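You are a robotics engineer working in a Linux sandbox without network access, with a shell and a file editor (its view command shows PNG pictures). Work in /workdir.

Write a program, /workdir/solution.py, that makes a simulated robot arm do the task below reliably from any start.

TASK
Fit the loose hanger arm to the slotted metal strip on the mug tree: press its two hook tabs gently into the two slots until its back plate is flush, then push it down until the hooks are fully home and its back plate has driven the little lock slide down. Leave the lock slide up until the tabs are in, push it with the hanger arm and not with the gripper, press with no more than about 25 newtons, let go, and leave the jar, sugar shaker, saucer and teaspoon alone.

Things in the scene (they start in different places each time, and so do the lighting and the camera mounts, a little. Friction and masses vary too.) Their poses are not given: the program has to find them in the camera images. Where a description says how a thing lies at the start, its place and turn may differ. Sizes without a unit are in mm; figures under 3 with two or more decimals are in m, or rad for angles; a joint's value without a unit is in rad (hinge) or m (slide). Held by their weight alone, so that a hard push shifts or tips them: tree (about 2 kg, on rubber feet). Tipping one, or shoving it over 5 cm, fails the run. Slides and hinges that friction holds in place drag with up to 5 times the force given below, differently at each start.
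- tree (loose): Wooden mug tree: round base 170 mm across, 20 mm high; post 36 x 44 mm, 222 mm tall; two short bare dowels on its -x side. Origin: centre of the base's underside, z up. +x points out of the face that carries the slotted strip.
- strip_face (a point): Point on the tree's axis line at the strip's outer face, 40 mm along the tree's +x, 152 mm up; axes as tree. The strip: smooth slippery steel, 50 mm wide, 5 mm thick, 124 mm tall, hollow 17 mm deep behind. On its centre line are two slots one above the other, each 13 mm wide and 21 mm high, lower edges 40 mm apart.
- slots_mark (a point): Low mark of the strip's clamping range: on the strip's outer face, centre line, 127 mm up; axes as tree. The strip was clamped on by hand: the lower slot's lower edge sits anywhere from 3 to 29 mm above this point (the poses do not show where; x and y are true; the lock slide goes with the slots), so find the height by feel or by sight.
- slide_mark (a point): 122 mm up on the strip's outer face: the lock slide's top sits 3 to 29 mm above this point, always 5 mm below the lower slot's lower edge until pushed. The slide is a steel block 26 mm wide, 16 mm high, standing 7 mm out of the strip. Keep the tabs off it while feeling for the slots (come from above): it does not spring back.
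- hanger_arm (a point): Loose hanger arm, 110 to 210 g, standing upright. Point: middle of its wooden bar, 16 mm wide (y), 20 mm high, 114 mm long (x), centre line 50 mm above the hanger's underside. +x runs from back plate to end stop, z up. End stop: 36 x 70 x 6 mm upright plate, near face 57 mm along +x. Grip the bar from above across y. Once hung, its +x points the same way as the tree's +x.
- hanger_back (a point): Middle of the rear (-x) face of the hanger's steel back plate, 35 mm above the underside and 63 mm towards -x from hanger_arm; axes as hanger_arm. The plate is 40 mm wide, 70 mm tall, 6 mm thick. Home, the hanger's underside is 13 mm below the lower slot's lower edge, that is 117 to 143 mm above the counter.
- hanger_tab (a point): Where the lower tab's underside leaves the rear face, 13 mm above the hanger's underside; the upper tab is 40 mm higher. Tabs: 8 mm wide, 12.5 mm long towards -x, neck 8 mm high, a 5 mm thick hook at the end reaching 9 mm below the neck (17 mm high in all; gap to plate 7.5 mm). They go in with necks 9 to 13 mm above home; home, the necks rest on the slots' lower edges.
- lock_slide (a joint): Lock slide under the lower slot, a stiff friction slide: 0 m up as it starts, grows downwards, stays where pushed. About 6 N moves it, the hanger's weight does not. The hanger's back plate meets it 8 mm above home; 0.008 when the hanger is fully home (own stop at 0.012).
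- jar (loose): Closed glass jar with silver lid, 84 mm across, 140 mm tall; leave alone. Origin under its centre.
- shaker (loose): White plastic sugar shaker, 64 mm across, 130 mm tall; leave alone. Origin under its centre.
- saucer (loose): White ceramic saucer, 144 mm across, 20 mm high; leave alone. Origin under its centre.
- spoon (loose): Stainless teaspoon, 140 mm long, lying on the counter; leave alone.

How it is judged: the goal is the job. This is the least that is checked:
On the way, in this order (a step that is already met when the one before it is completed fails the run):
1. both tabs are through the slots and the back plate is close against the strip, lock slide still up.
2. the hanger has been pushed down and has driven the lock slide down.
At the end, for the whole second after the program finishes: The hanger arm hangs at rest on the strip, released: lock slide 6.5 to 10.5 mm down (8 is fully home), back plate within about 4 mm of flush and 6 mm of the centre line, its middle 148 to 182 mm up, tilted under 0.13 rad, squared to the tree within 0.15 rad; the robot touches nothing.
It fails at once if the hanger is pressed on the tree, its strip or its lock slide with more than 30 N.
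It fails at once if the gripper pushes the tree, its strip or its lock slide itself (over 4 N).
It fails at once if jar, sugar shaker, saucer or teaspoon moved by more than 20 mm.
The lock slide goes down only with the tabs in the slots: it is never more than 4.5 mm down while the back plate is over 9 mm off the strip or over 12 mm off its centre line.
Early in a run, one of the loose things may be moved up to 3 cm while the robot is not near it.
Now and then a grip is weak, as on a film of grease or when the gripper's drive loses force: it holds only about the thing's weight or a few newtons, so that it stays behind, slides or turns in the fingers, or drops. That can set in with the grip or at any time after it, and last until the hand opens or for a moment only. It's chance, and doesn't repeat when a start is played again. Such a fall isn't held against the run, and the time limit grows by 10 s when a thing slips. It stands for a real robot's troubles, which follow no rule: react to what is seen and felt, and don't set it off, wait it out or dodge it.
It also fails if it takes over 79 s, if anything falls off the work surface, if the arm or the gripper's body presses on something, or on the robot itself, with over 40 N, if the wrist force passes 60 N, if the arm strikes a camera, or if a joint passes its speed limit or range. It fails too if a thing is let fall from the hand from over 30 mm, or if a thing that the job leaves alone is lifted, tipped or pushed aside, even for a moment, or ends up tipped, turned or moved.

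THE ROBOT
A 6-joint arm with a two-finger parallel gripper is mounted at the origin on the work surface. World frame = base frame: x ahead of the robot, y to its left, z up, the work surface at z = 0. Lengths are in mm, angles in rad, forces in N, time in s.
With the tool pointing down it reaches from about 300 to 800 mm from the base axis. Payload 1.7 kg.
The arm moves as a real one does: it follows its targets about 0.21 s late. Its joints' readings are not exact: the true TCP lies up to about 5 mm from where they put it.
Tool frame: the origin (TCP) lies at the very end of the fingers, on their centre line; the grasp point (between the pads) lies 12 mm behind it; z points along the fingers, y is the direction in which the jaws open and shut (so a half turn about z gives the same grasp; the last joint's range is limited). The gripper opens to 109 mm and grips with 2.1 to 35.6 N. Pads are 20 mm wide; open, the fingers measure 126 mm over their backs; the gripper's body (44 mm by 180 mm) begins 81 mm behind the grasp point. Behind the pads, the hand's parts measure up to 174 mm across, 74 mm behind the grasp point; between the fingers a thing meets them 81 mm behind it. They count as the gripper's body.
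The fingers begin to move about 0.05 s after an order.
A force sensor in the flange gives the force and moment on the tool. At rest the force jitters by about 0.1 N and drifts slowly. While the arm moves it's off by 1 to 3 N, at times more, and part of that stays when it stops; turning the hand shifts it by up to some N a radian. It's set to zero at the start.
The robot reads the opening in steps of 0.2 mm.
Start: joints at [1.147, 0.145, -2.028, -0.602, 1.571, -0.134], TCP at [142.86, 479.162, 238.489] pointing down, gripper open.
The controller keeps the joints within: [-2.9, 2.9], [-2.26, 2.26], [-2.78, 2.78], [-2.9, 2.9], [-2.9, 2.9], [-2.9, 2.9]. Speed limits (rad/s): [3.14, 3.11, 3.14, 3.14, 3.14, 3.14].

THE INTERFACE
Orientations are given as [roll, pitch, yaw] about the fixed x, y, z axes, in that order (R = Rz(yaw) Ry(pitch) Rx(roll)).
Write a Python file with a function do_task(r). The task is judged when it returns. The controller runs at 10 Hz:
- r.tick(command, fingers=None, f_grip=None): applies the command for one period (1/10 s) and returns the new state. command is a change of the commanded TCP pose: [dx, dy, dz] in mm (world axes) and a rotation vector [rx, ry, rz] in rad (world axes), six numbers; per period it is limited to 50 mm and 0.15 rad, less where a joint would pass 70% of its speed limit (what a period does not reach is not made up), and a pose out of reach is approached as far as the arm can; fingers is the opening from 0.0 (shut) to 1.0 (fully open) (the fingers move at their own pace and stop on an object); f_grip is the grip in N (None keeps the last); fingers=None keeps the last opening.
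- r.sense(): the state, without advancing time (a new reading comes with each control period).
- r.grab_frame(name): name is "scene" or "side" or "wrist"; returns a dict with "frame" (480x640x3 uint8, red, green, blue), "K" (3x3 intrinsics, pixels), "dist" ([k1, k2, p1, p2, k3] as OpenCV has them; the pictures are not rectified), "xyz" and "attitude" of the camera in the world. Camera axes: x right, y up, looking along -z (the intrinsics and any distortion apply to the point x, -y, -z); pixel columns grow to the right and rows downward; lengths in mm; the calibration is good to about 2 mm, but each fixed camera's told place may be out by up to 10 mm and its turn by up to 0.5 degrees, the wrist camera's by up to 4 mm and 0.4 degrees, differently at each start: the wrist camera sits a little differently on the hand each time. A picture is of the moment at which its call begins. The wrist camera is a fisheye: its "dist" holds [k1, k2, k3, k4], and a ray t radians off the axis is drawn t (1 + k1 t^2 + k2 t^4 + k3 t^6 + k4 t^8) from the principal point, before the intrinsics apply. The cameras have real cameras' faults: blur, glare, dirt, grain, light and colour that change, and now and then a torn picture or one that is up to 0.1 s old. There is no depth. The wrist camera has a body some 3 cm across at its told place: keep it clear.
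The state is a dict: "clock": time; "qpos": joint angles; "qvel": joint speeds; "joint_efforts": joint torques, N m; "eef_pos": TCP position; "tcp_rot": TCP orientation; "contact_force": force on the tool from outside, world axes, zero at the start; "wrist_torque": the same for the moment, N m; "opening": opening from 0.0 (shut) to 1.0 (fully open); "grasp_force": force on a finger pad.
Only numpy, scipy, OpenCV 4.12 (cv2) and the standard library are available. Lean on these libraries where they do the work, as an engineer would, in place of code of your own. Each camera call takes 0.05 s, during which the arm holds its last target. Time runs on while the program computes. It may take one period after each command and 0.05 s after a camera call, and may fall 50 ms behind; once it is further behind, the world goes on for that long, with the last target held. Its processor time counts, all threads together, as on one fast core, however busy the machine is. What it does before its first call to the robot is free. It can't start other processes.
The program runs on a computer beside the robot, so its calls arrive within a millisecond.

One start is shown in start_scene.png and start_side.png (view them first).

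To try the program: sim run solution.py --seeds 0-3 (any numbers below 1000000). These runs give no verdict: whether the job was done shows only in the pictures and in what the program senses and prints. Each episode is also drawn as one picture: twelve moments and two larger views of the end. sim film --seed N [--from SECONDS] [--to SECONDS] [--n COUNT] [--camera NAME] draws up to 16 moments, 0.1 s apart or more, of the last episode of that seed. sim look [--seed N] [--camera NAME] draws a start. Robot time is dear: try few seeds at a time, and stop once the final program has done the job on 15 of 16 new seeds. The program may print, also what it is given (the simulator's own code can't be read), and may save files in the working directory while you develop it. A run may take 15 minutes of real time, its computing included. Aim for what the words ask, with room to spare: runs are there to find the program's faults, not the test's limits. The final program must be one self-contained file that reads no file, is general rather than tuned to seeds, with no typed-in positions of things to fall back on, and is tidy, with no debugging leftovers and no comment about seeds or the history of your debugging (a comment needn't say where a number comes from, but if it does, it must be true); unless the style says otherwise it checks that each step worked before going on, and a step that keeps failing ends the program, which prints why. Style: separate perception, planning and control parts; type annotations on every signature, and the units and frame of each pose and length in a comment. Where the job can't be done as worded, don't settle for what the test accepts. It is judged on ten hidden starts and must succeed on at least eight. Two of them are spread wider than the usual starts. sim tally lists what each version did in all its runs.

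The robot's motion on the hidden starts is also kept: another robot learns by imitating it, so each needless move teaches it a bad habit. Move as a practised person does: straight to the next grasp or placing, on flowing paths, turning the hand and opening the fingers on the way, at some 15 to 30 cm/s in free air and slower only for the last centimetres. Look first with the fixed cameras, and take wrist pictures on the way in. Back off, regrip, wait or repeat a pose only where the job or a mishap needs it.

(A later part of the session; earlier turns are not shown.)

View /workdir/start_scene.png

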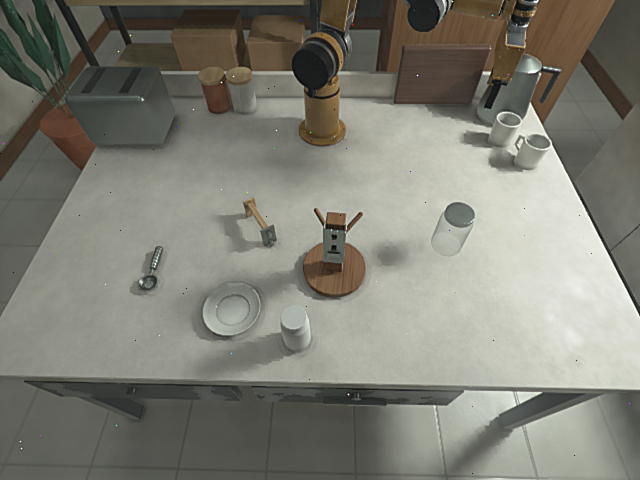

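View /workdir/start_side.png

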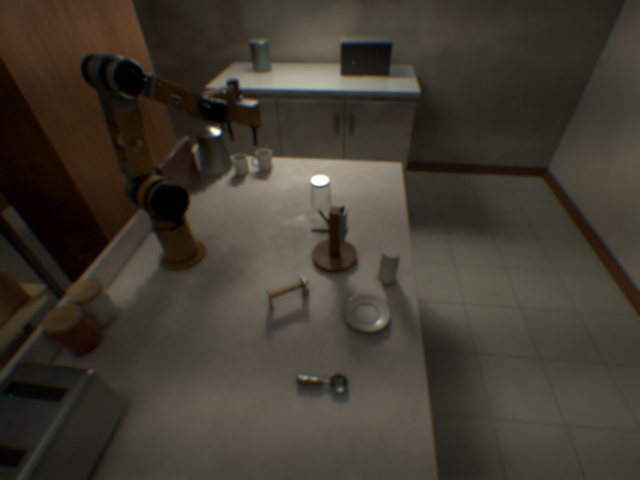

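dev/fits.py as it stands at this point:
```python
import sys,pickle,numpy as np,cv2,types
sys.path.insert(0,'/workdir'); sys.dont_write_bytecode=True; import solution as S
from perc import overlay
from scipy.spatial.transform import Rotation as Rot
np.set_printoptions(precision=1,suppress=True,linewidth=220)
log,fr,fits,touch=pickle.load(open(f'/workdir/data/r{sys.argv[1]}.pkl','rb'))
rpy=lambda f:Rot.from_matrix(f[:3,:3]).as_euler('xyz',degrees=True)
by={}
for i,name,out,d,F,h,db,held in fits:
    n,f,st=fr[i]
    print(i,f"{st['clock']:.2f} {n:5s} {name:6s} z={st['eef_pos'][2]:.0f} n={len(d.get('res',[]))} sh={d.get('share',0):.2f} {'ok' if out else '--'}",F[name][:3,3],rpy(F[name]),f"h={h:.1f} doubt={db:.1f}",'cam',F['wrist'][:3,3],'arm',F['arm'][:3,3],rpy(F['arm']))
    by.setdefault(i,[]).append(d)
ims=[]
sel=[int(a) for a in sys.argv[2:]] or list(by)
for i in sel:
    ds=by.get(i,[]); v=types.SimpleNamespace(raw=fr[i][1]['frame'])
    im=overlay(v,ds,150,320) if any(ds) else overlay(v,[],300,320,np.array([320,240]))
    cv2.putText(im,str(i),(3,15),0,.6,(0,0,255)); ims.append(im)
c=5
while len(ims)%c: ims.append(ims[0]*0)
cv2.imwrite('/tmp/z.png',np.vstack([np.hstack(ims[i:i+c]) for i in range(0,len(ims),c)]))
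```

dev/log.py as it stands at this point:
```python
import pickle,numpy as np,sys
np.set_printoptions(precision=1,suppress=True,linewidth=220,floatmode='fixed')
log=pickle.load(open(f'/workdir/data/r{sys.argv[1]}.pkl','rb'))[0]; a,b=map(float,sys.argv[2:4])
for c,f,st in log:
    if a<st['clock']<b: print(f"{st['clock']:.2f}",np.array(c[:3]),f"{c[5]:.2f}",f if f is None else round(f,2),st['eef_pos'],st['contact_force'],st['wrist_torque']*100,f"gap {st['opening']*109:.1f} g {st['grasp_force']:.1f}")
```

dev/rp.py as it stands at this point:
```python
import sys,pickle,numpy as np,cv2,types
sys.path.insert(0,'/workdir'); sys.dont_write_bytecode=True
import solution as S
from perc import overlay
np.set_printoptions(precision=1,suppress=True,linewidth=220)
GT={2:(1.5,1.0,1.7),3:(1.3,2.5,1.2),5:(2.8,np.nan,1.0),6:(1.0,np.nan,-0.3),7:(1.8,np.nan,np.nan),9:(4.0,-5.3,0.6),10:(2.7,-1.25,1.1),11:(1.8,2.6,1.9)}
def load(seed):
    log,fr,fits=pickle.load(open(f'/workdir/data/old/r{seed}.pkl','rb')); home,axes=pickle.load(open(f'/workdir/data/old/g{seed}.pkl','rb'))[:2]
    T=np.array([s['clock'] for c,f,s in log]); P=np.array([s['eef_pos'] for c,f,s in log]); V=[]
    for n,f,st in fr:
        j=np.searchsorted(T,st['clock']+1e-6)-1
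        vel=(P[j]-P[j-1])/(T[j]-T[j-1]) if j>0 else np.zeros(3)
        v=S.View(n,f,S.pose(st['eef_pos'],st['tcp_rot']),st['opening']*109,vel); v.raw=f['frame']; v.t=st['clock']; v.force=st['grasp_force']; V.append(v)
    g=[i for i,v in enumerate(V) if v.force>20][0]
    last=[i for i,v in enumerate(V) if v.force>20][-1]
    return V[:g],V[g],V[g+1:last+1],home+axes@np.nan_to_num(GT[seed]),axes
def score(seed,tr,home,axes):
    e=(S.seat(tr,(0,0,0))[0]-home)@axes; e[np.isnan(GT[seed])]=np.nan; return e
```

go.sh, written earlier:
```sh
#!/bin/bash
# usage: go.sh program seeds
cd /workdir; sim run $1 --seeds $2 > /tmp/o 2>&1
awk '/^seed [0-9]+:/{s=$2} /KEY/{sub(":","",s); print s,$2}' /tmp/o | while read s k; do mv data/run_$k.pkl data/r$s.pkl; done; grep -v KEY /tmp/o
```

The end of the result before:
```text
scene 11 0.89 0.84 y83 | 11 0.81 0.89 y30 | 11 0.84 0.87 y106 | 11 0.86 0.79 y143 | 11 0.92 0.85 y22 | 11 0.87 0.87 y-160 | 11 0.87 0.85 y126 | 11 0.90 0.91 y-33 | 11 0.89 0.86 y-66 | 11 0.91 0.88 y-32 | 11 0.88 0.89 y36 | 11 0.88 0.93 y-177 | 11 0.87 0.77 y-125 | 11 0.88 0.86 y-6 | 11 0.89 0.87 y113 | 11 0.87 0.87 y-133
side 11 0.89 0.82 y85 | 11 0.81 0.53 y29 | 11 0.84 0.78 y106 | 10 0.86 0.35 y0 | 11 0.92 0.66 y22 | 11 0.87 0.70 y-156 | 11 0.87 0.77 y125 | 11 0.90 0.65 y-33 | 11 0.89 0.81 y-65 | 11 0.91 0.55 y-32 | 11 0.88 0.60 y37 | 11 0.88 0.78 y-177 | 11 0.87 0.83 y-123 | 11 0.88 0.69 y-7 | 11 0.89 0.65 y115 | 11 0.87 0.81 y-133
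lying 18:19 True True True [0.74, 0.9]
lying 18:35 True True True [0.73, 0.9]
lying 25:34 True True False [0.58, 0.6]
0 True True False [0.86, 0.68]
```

```bash
cd /workdir; md5sum solution.py; sim run solution.py --seeds 200-203 | grep -v drawn
```

```text
43d193c8aefab00db5ecd9f66bdd5ba4  solution.py
seed 200: ran (15.56 s, 0.06 s of it while the program computed)
  peaks (forces smoothed over 0.04 s; joint_speed as a share of its limit): {'wrist_N': 15.61, 'joint_speed': 0.5}
  printed:
    13.3 s: hand went 8.7 mm down under load, stopped at 17 N
    The hanger arm is home.
seed 201: ran (15.9 s)
  peaks (forces smoothed over 0.04 s; joint_speed as a share of its limit): {'wrist_N': 15.67, 'joint_speed': 0.34}
  printed:
    13.7 s: hand went 8.8 mm down under load, stopped at 17 N
    The hanger arm is home.
seed 202: ran (15.8 s, 0.05 s of it while the program computed)
  peaks (forces smoothed over 0.04 s; joint_speed as a share of its limit): {'wrist_N': 16.09, 'joint_speed': 0.31}
  printed:
    13.6 s: hand went 8.5 mm down under load, stopped at 17 N
    The hanger arm is home.
seed 203: ran (15.1 s, 0.05 s of it while the program computed)
  peaks (forces smoothed over 0.04 s; joint_speed as a share of its limit): {'wrist_N': 16.5, 'joint_speed': 0.37}
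  printed:
    12.8 s: hand went 8.3 mm down under load, stopped at 17 N
    The hanger arm is home.
4 run
```

```bash
cd /workdir; sim run solution.py --seeds 204-209 | grep -v drawn
```

```text
seed 204: ran (15.2 s, 0.05 s of it while the program computed)
  peaks (forces smoothed over 0.04 s; joint_speed as a share of its limit): {'wrist_N': 15.42, 'joint_speed': 0.26}
  printed:
    12.9 s: hand went 8.6 mm down under load, stopped at 17 N
    The hanger arm is home.
seed 205: ran (13.7 s, 0.05 s of it while the program computed)
  peaks (forces smoothed over 0.04 s; joint_speed as a share of its limit): {'wrist_N': 12.12, 'joint_speed': 0.28}
  printed:
    11.4 s: hand went 8.2 mm down under load, stopped at 15 N
    The hanger arm is home.
seed 206: ran (13.95 s, 0.05 s of it while the program computed)
  peaks (forces smoothed over 0.04 s; joint_speed as a share of its limit): {'wrist_N': 15.56, 'joint_speed': 0.24}
  printed:
    11.7 s: hand went 8.5 mm down under load, stopped at 17 N
    The hanger arm is home.
seed 207: ran (7.71 s, 0.06 s of it while the program computed)
  peaks (forces smoothed over 0.04 s; joint_speed as a share of its limit): {'wrist_N': 32.43, 'joint_speed': 0.26}
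  printed:
    4.8 s: the fingers have no firm, square grip on the bar
    Stopped: the hanger has fallen on its side, and this program cannot stand it up.
seed 208: ran (15.65 s, 0.05 s of it while the program computed)
  peaks (forces smoothed over 0.04 s; joint_speed as a share of its limit): {'wrist_N': 15.09, 'joint_speed': 0.37}
  printed:
    13.4 s: hand went 9.3 mm down under load, stopped at 17 N
    The hanger arm is home.
seed 209: ran (15.05 s, 0.05 s of it while the program computed)
  peaks (forces smoothed over 0.04 s; joint_speed as a share of its limit): {'wrist_N': 16.21, 'joint_speed': 0.45}
  printed:
    12.8 s: hand went 9.0 mm down under load, stopped at 18 N
    The hanger arm is home.
6 run
```

```bash
cd /workdir; sim film --seed 207 --from 2.4 --to 5.4 --n 16 --camera wrist; sim film --seed 207 --from 0 --to 6 --n 16 --camera scene
```

```text
picture: /workdir/pics/part_3_207.png
picture: /workdir/pics/part_4_207.png
```

View /workdir/pics/part_3_207.png

View /workdir/pics/part_4_207.png

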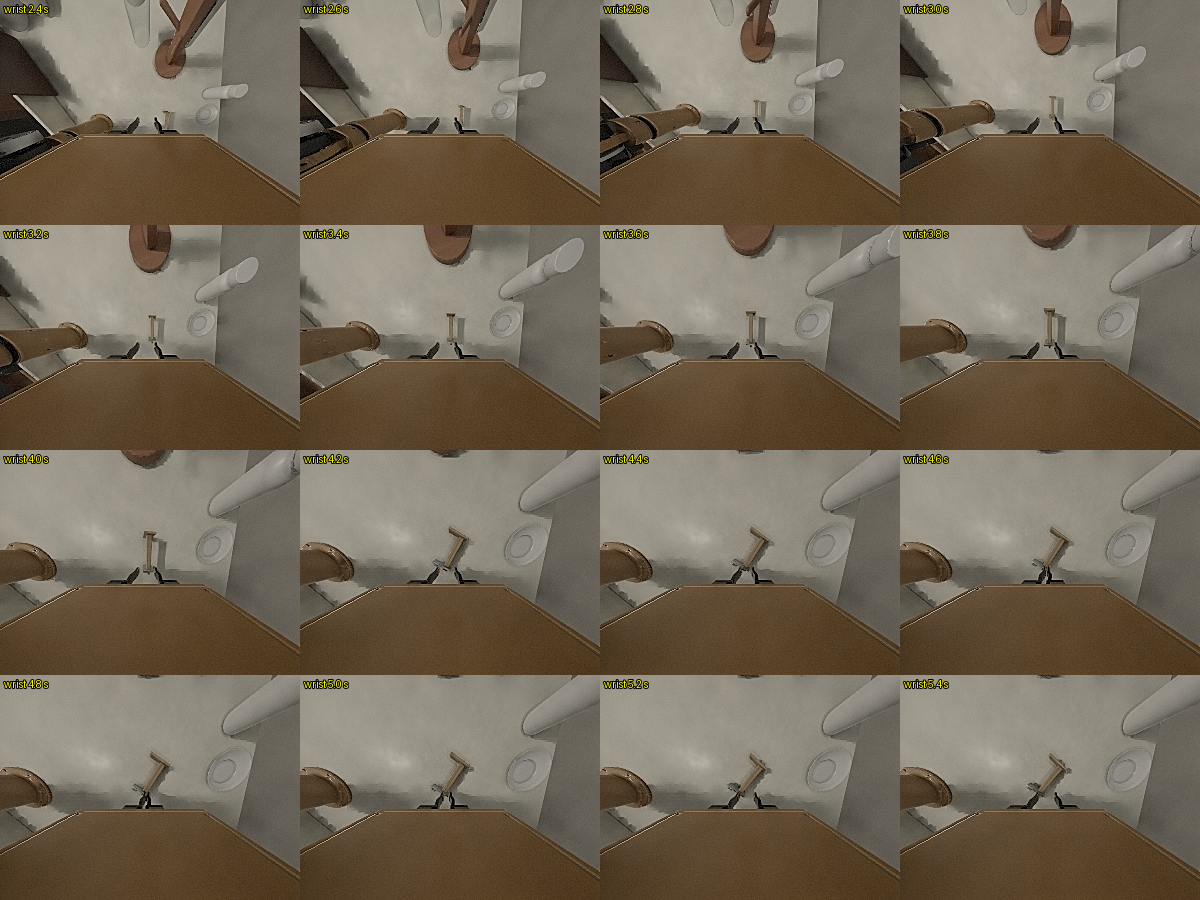

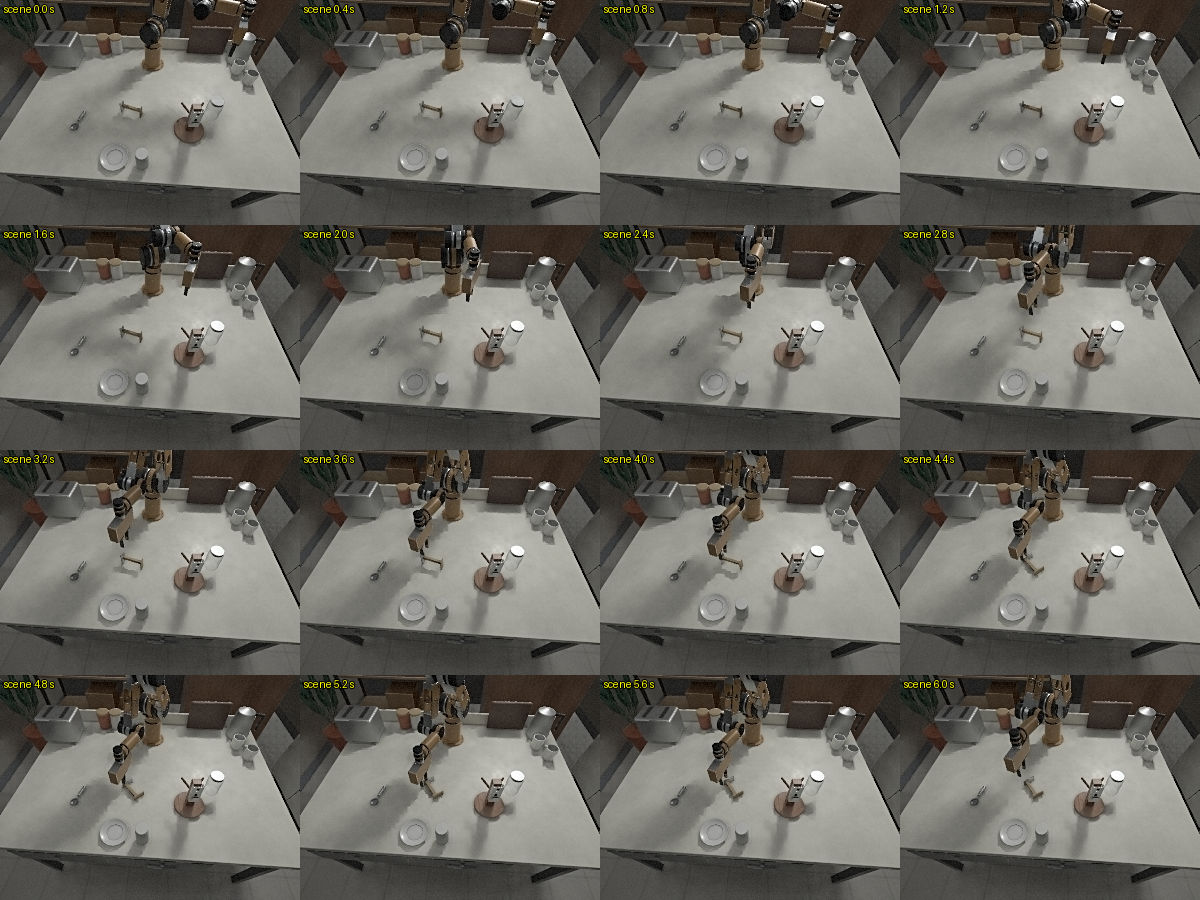

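```bash
cd /workdir; dev/go.sh dev/wrap.py 207; cd dev; python3 fits.py 207 1 2 3 4 5 6 7 8 9 10 | head -14 | cut -c1-200; python3 log.py 207 2.2 4.9
```

View /tmp/z.png

```text
seed 207: ran (7.86 s, 0.06 s of it while the program computed)
  peaks (forces smoothed over 0.04 s; joint_speed as a share of its limit): {'wrist_N': 32.43, 'joint_speed': 0.26}
  printed:
    4.8 s: the fingers have no firm, square grip on the bar
    Stopped: the hanger has fallen on its side, and this program cannot stand it up.
    end stop
    tree shift [0. 0.] fits 8 of 9 doubt None
seed 207 drawn, picture: /workdir/pics/film_112_207.png
1 run
0 0.00 scene tree   z=238 n=168 sh=0.88 ok [575.5 240.2   0. ] [-0.   0.   2.3] h=155.3 doubt=13.2 cam [0. 0. 0.] arm [0. 0. 0.] [0. 0. 0.]
1 0.11 scene hanger z=238 n=88 sh=1.00 ok [470.7 -97.8  50. ] [ 0. -0. 73.] h=155.3 doubt=5.8 cam [0. 0. 0.] arm [0. 0. 0.] [0. 0. 0.]
2 2.86 wrist hanger z=184 n=61 sh=0.87 ok [474.2 -96.   50. ] [ 0.  -0.  73.6] h=155.3 doubt=14.8 cam [-0.1  0.1 -0.1] arm [-0.1 -0.   0.1] [-0.  0. -0.]
3 3.11 wrist hanger z=166 n=87 sh=0.97 ok [474.7 -96.2  50. ] [ 0.  -0.  73.5] h=155.3 doubt=14.0 cam [-0.1  0.2 -0.5] arm [-0.1 -0.   0.3] [ 0. -0.  0.]
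4 3.36 wrist hanger z=130 n=85 sh=0.68 ok [ 480.8 -104.6   50. ] [ 0.  -0.  73.9] h=155.3 doubt=13.9 cam [-0.2  0.5 -2.5] arm [-0.2  0.1  1.7] [-0.1 -0.3  0.4]
5 3.61 wrist hanger z=94 n=60 sh=0.62 ok [ 483.  -106.8   50. ] [ 0.  -0.  73.9] h=155.3 doubt=13.8 cam [-0.3  0.5 -2.9] arm [-0.3  0.1  1.9] [-0.1 -0.6  0.4]
6 3.86 wrist hanger z=72 n=58 sh=0.62 ok [ 483.2 -106.9   50. ] [ 0.  -0.  73.9] h=155.3 doubt=13.8 cam [-0.3  0.5 -3. ] arm [-0.3  0.1  2. ] [-0.1 -0.6  0.4]
7 5.21 wrist hanger z=40 n=60 sh=0.40 -- [492.2 -98.4  50. ] [ 0.  -0.  51.6] h=155.3 doubt=31.4 cam [-0.3  0.5 -3. ] arm [-0.3  0.1  2. ] [-0.1 -0.6  0.4]
8 6.26 scene hanger z=170 n=85 sh=0.68 ok [512.9 -94.8  50. ] [-0.   0.  32.9] h=155.3 doubt=5.8 cam [-0.3  0.4 -3. ] arm [-0.3  0.1  2. ] [-0.1 -0.6  0.4]
2.26 [ 12.8 -24.8  -2.3] -0.00 0.46 [364.3  48.5 197.7] [-0.5  0.8  0.0] [ 0.5  0.1 -0.2] gap 50.0 g 0.0
2.36 [ 12.8 -24.8  -2.3] -0.00 0.46 [377.1  24.0 195.6] [-0.4 -0.2  0.7] [ 0.1  1.3 -1.0] gap 50.0 g 0.0
2.46 [ 12.8 -24.8  -2.3] -0.00 0.46 [389.8  -0.6 193.4] [0.2 0.8 0.2] [ 0.1 -1.7  0.3] gap 50.0 g 0.0
2.56 [ 11.4 -22.1  -2.1] -0.00 0.46 [402.6 -25.2 191.1] [-0.5  1.1  0.5] [-0.1 -0.8 -0.2] gap 50.0 g 0.0
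2.66 [  9.8 -18.9  -1.8] -0.00 0.46 [414.8 -49.1 188.9] [-1.3 -0.2 -0.0] [-0.6 -0.7 -1.4] gap 50.0 g 0.0
2.76 [  8.0 -15.5  -5.7] 0.00 0.46 [425.9 -70.8 186.7] [ 0.1 -1.3  1.3] [-1.2 -0.3 -1.0] gap 50.0 g 0.0
2.86 [  6.2 -11.9  -9.4] 0.00 0.46 [435.7 -90.0 183.8] [-0.3  0.6 -0.9] [-1.3 -0.9 -0.3] gap 50.0 g 0.0
3.01 [  5.5  -8.9 -21.7] 0.01 0.46 [ 446.5 -111.5  174.7] [-0.4  0.2  0.8] [-2.9  0.3  0.2] gap 50.0 g 0.0
3.11 [  1.8  -1.5 -17.2] 0.00 0.46 [ 452.3 -121.0  165.5] [-0.2 -0.1  0.5] [-1.0 -0.1 -1.2] gap 50.0 g 0.0
3.26 [  1.6   0.3 -26.2] 0.00 0.46 [ 458.9 -129.9  144.0] [-0.2 -0.7 -0.1] [-3.1  0.0  0.5] gap 50.0 g 0.0
3.36 [  0.7   0.1 -12.0] 0.00 0.46 [ 462.6 -132.6  129.8] [-0.3  0.8  2.1] [-1.9 -1.4  0.3] gap 50.0 g 0.0
3.51 [  6.2  -7.4 -10.5] 0.01 0.46 [ 462.9 -132.7  104.5] [-0.3 -0.2 -0.9] [0.7 3.2 0.0] gap 50.0 g 0.0
3.61 [ 0.8 -0.9 -8.7] 0.00 0.46 [ 464.0 -134.3   93.7] [ 0.4  0.6 -0.9] [1.3 0.7 0.5] gap 50.0 g 0.0
3.76 [  1.0  -1.0 -13.4] -0.00 0.46 [ 466.6 -138.0   79.9] [-0.6 -0.4 -1.5] [-0.2  1.6  0.0] gap 50.0 g 0.0
3.86 [ 0.7 -0.6 -9.0] -0.00 0.46 [ 469.0 -139.9   72.3] [ 0.5  0.8 -0.3] [-1.8  0.2  0.2] gap 50.0 g 0.0
4.01 [  1.0  -0.9 -10.9] 0.00 0.46 [ 477.9 -144.5   66.1] [ 3.7 -0.2 32.4] [ -54.3 -180.7    4.9] gap 50.0 g 15.5
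4.11 [0.0 0.0 0.0] 0.00 0.46 [ 478.1 -145.0   58.0] [ 0.2  1.3 -0.8] [ 2.1  0.8 -0.4] gap 50.0 g 0.0
4.21 [0 0 0] 0.00 None [ 473.4 -143.2   45.8] [ 1.2  0.5 -0.2] [0.7 1.3 0.9] gap 50.0 g 0.0
4.31 [0 0 0] 0.00 0.0 [ 472.9 -143.1   41.9] [ 0.1 -0.2 -0.2] [-0.3  0.5 -0.3] gap 46.7 g 0.0
4.41 [0 0 0] 0.00 0.0 [ 473.1 -143.1   41.1] [0.1 0.3 0.1] [-0.2  0.3 -0.2] gap 33.0 g 0.0
4.51 [0 0 0] 0.00 0.0 [ 473.1 -143.2   40.8] [-0.1  0.1 -0.1] [ 0.1  0.7 -0.6] gap 17.5 g 0.0
4.61 [0 0 0] 0.00 0.0 [ 473.0 -143.1   40.4] [-0.2 -0.0 -0.3] [-0.1  0.8 -0.3] gap 3.5 g 0.0
4.71 [0 0 0] 0.00 None [ 472.9 -143.1   40.1] [ 0.1 -0.1 -0.3] [-0.1  0.2 -0.0] gap 0.5 g 0.0
4.81 [0 0 0] 0.00 None [ 472.9 -143.1   39.9] [-0.4  0.2  1.2] [-0.2  6.6 -0.4] gap 0.5 g 0.5
```

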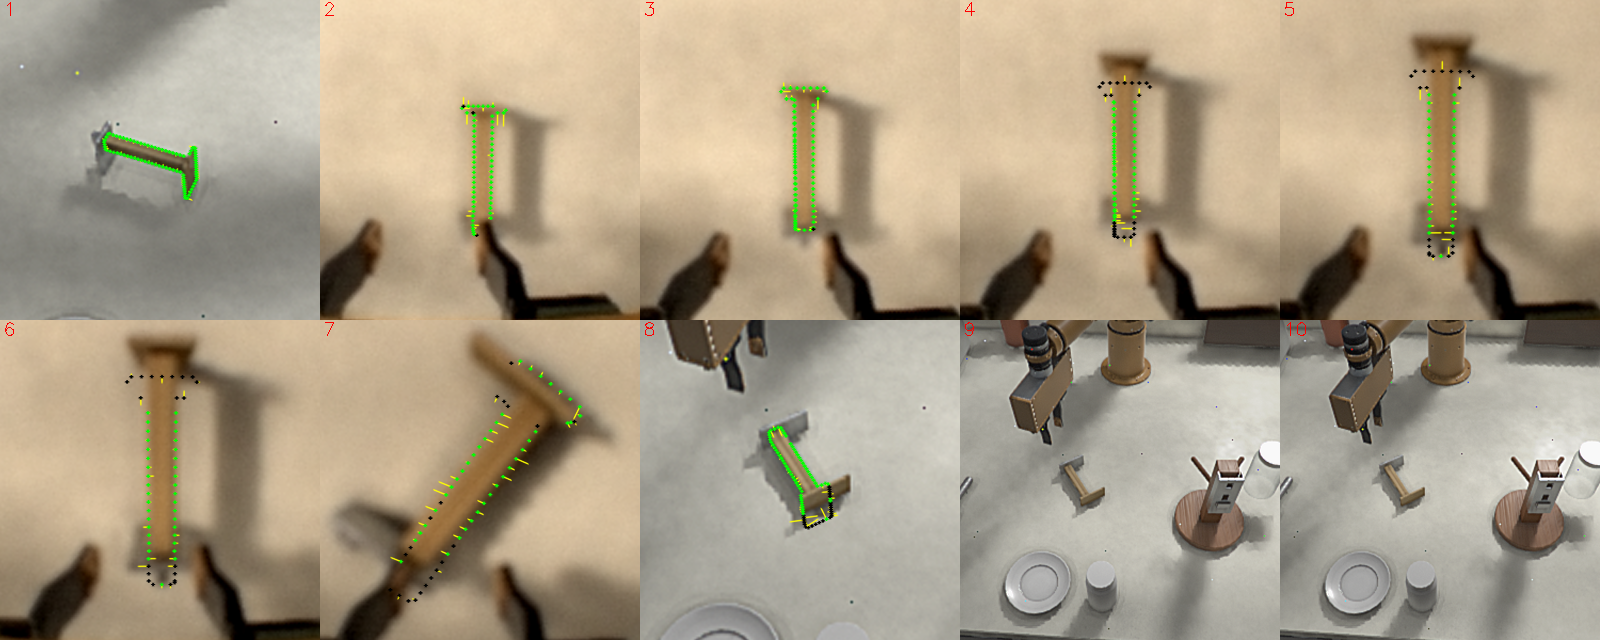

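```bash
cd /workdir/dev; cat > m207.py <<'E'
from rp import *
import cv2
np.set_printoptions(precision=2)
log,fr,fits,touch=pickle.load(open('/workdir/data/r207.pkl','rb')); ims=[]
for i in (2,3,4,5,6):
    n,f,st=fr[i]; v=S.View(n,f,S.pose(st['eef_pos'],st['tcp_rot']),50,np.zeros(3))
    tr=S.Tracker(); tr.frames=fits[3][4]; tr.known={'tree','hanger'}
    sc,fm=S.match(v,tr.camera(v),[tr.frames['hanger']],S.HANGER_PARTS,tr.others('hanger',v),45)[0]
    lr=np.log((v.red+8)/(v.blue+8)); print(i,round(sc,2),(S.inverse(tr.frames['hanger'])@fm)[:2,3],'counter',np.percentile(lr[120:270,200:440],[5,25,50,75,90,97]))
    sl=np.s_[100:330,220:420]
    ims.append(np.vstack([f['frame'][sl][...,::-1],np.repeat((v.woodness()[sl]*255).astype(np.uint8)[...,None],3,2),np.repeat(np.clip(v.warm[sl]*5+60,0,255).astype(np.uint8)[...,None],3,2)]))
cv2.imwrite('/tmp/z.png',cv2.resize(np.hstack(ims),None,fx=1.4,fy=1.4))
E
python3 m207.py
```

View /tmp/z.png

```text
2 0.58 [-0.  0.] counter [-0.05 -0.01  0.    0.01  0.05  0.13]
3 0.74 [-0.  0.] counter [-0.04 -0.01  0.    0.01  0.05  0.17]
4 0.72 [ 11.12 -12.73] counter [-0.03 -0.    0.    0.01  0.06  0.28]
5 0.61 [ 10.94 -12.18] counter [-0.02 -0.01  0.    0.01  0.07  0.42]
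6 0.76 [  9.8  -12.17] counter [-0.02 -0.    0.    0.01  0.08  0.47]
```

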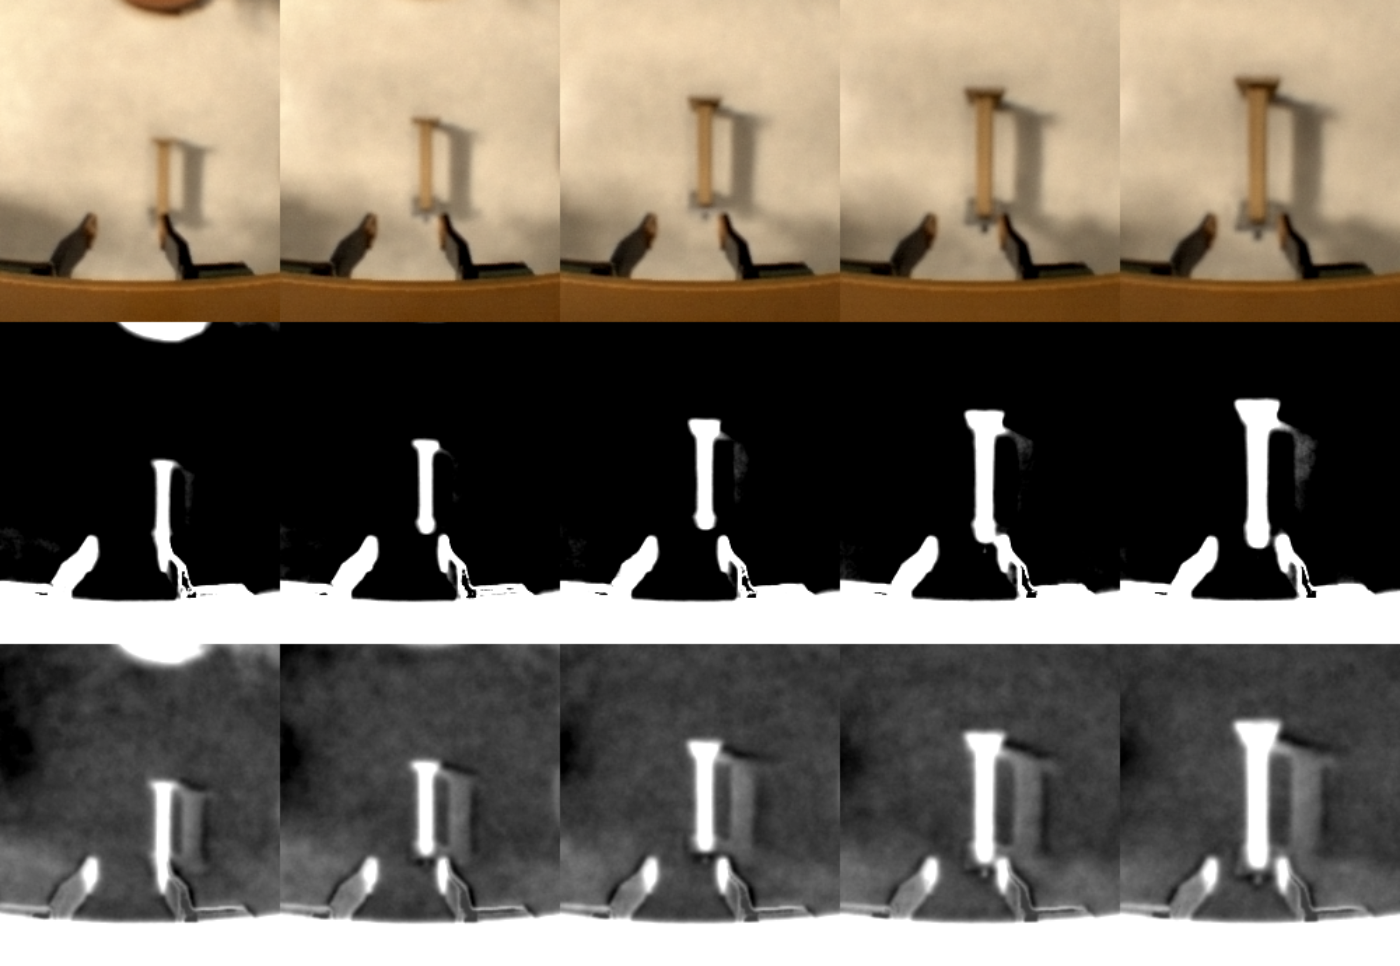

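```bash
cd /workdir/dev; cat > jump.py <<'E'
from rp import *
for s in (0,2,3,9,10,11,12,13,14,15,17,28,36,47,50,51,53,207):
    log,fr,fits,touch=pickle.load(open(f'/workdir/data/r{s}.pkl','rb')); o={'hanger':[],'tree':[]}
    for k,(i,name,ok,d,F,h,db,held) in enumerate(fits):
        n,f,st=fr[i]
        if k<2 or (name=='hanger' and (held or (touch and st['clock']>touch[0][1]))): continue
        tr=S.Tracker(); tr.frames=fits[k-1][4]; tr.slot=h; tr.known={'tree','hanger'}; tr.held=held
        if held!=fits[k-1][7]: continue
        v=S.View(n,f,S.pose(st['eef_pos'],st['tcp_rot']),st['opening']*109,np.zeros(3)); b=tr.body(name,v.tool)
        sc,fm=S.match(v,tr.camera(v),[b.frame],b.parts,tr.others(name,v),45)[0]
        o[name].append(f"{n[0]}{st['clock']:.1f}:{np.linalg.norm((fm-b.frame)[:2,3]):.0f}({sc:.1f})")
    print(s,'H',*o['hanger'][:6],' T',*o['tree'])
E
python3 jump.py
```

```text
0 H w3.3:22(0.4) w3.5:4(0.5) w3.8:2(0.5) w4.0:3(0.5) w4.3:0(0.6)  T s9.3:0(0.9) w10.9:0(0.5) w11.4:4(0.1) w11.8:6(0.1) w12.3:8(0.2)
2 H w3.2:7(0.5) w3.5:4(0.6) w3.8:4(0.6) w4.0:3(0.7) w4.2:3(0.7) w7.3:2(0.6)  T s9.4:33(0.8) w11.2:0(0.4) w11.7:0(0.1) w12.2:6(0.2) w12.6:6(0.2)
3 H w2.0:2(0.6) w2.3:2(0.6) w2.5:2(0.7) w2.8:1(0.7) w3.0:0(0.7) w11.0:12(0.6)  T s4.5:0(0.9) s13.3:0(0.9) w15.3:0(0.2) w15.8:0(0.2) w16.2:8(0.2) w16.7:5(0.2)
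9 H w2.5:23(0.7) w2.8:2(0.7) w3.0:2(0.8) w3.3:1(0.8) w3.5:3(0.8)  T s5.0:0(0.9) w6.2:3(0.4) w6.6:3(0.2) w7.0:8(0.1) w7.5:6(0.2)
10 H w3.0:3(0.5) w3.3:2(0.5) w3.5:2(0.6) w3.8:2(0.7) w4.0:2(0.7)  T s5.5:19(0.9) w6.5:5(0.5) w6.9:3(0.1) w7.3:7(0.1) w7.8:8(0.1)
11 H w3.5:16(0.6) w3.7:3(0.6) w4.0:4(0.7) w4.2:3(0.7) w4.5:3(0.8) w9.8:2(0.7)  T s6.0:0(0.9) s11.9:0(0.9) w14.0:0(0.1) w14.5:6(0.1) w14.9:6(0.2) w15.4:6(0.2)
12 H w2.8:19(0.7) w3.0:0(0.6) w3.2:2(0.6) w3.5:3(0.7) w3.8:3(0.7)  T s5.3:0(0.9) w7.6:3(0.6) w8.1:3(0.3) w8.5:6(0.2) w8.9:6(0.2)
13 H w2.0:2(0.7) w2.3:2(0.7) w2.5:2(0.7) w2.8:1(0.7) w3.0:0(0.8)  T s4.6:28(0.9) w6.5:6(0.5) w7.0:4(0.3) w7.5:8(0.2) w7.9:8(0.2)
14 H w2.4:7(0.6) w2.6:2(0.7) w2.9:2(0.7) w3.1:1(0.7) w3.4:0(0.8)  T s4.9:17(0.9) w6.6:5(0.2) w7.0:6(0.2) w7.5:6(0.2) w7.9:6(0.2)
15 H w3.2:21(0.7) w3.4:0(0.7) w3.7:0(0.7) w3.9:1(0.7) w4.2:0(0.8)  T s5.7:0(0.9) w7.4:7(0.0) w7.8:4(0.1) w8.3:8(0.2) w8.7:8(0.2)
17 H w2.8:4(0.6) w3.0:2(0.6) w3.2:3(0.6) w3.5:3(0.7) w3.8:3(0.8) w6.5:3(0.5)  T s12.2:25(0.9) w13.8:7(0.3) w14.3:0(0.1) w14.8:6(0.1) w15.2:6(0.2)
28 H w2.9:20(0.7) w3.1:0(0.7) w3.4:0(0.7) w3.6:1(0.7) w3.9:0(0.8)  T s5.4:0(0.9) w6.8:12(0.2) w7.3:6(0.2)
36 H w3.4:11(0.5) w3.6:4(0.6) w3.9:3(0.6) w4.1:1(0.7) w4.3:0(0.8)  T s5.9:28(0.9) w7.8:5(0.2) w8.3:14(0.1) w8.8:13(0.1) w9.2:12(0.2)
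47 H w3.2:8(0.7) w3.4:0(0.7) w3.7:2(0.7) w3.9:0(0.7) w4.2:0(0.8)  T s5.7:21(0.9) w7.7:5(0.2) w8.1:14(0.1) w8.6:13(0.1) w9.0:12(0.2)
50 H w2.9:18(0.6) w3.1:4(0.6) w3.4:2(0.6) w3.6:2(0.7) w3.9:3(0.7)  T s5.5:0(0.9) w7.4:0(0.5) w7.8:4(0.2) w8.3:6(0.1) w8.7:6(0.2)
51 H w2.3:12(0.7) w2.5:3(0.7) w2.8:0(0.7) w3.0:2(0.7) w3.3:0(0.8)  T s4.8:0(0.9) w6.9:3(0.4) w7.3:7(0.2) w7.8:6(0.2) w8.2:6(0.2)
53 H w2.0:6(0.7) w2.3:4(0.7) w2.5:5(0.7) w2.8:3(0.8) w3.0:3(0.8)  T s4.6:28(0.8) w6.9:5(0.1) w7.3:4(0.2) w7.8:6(0.1) w8.2:6(0.2)
207 H w2.9:3(0.6) w3.1:2(0.7) w3.4:17(0.7) w3.6:12(0.6) w3.9:20(0.7) w5.2:32(0.3)  T
```

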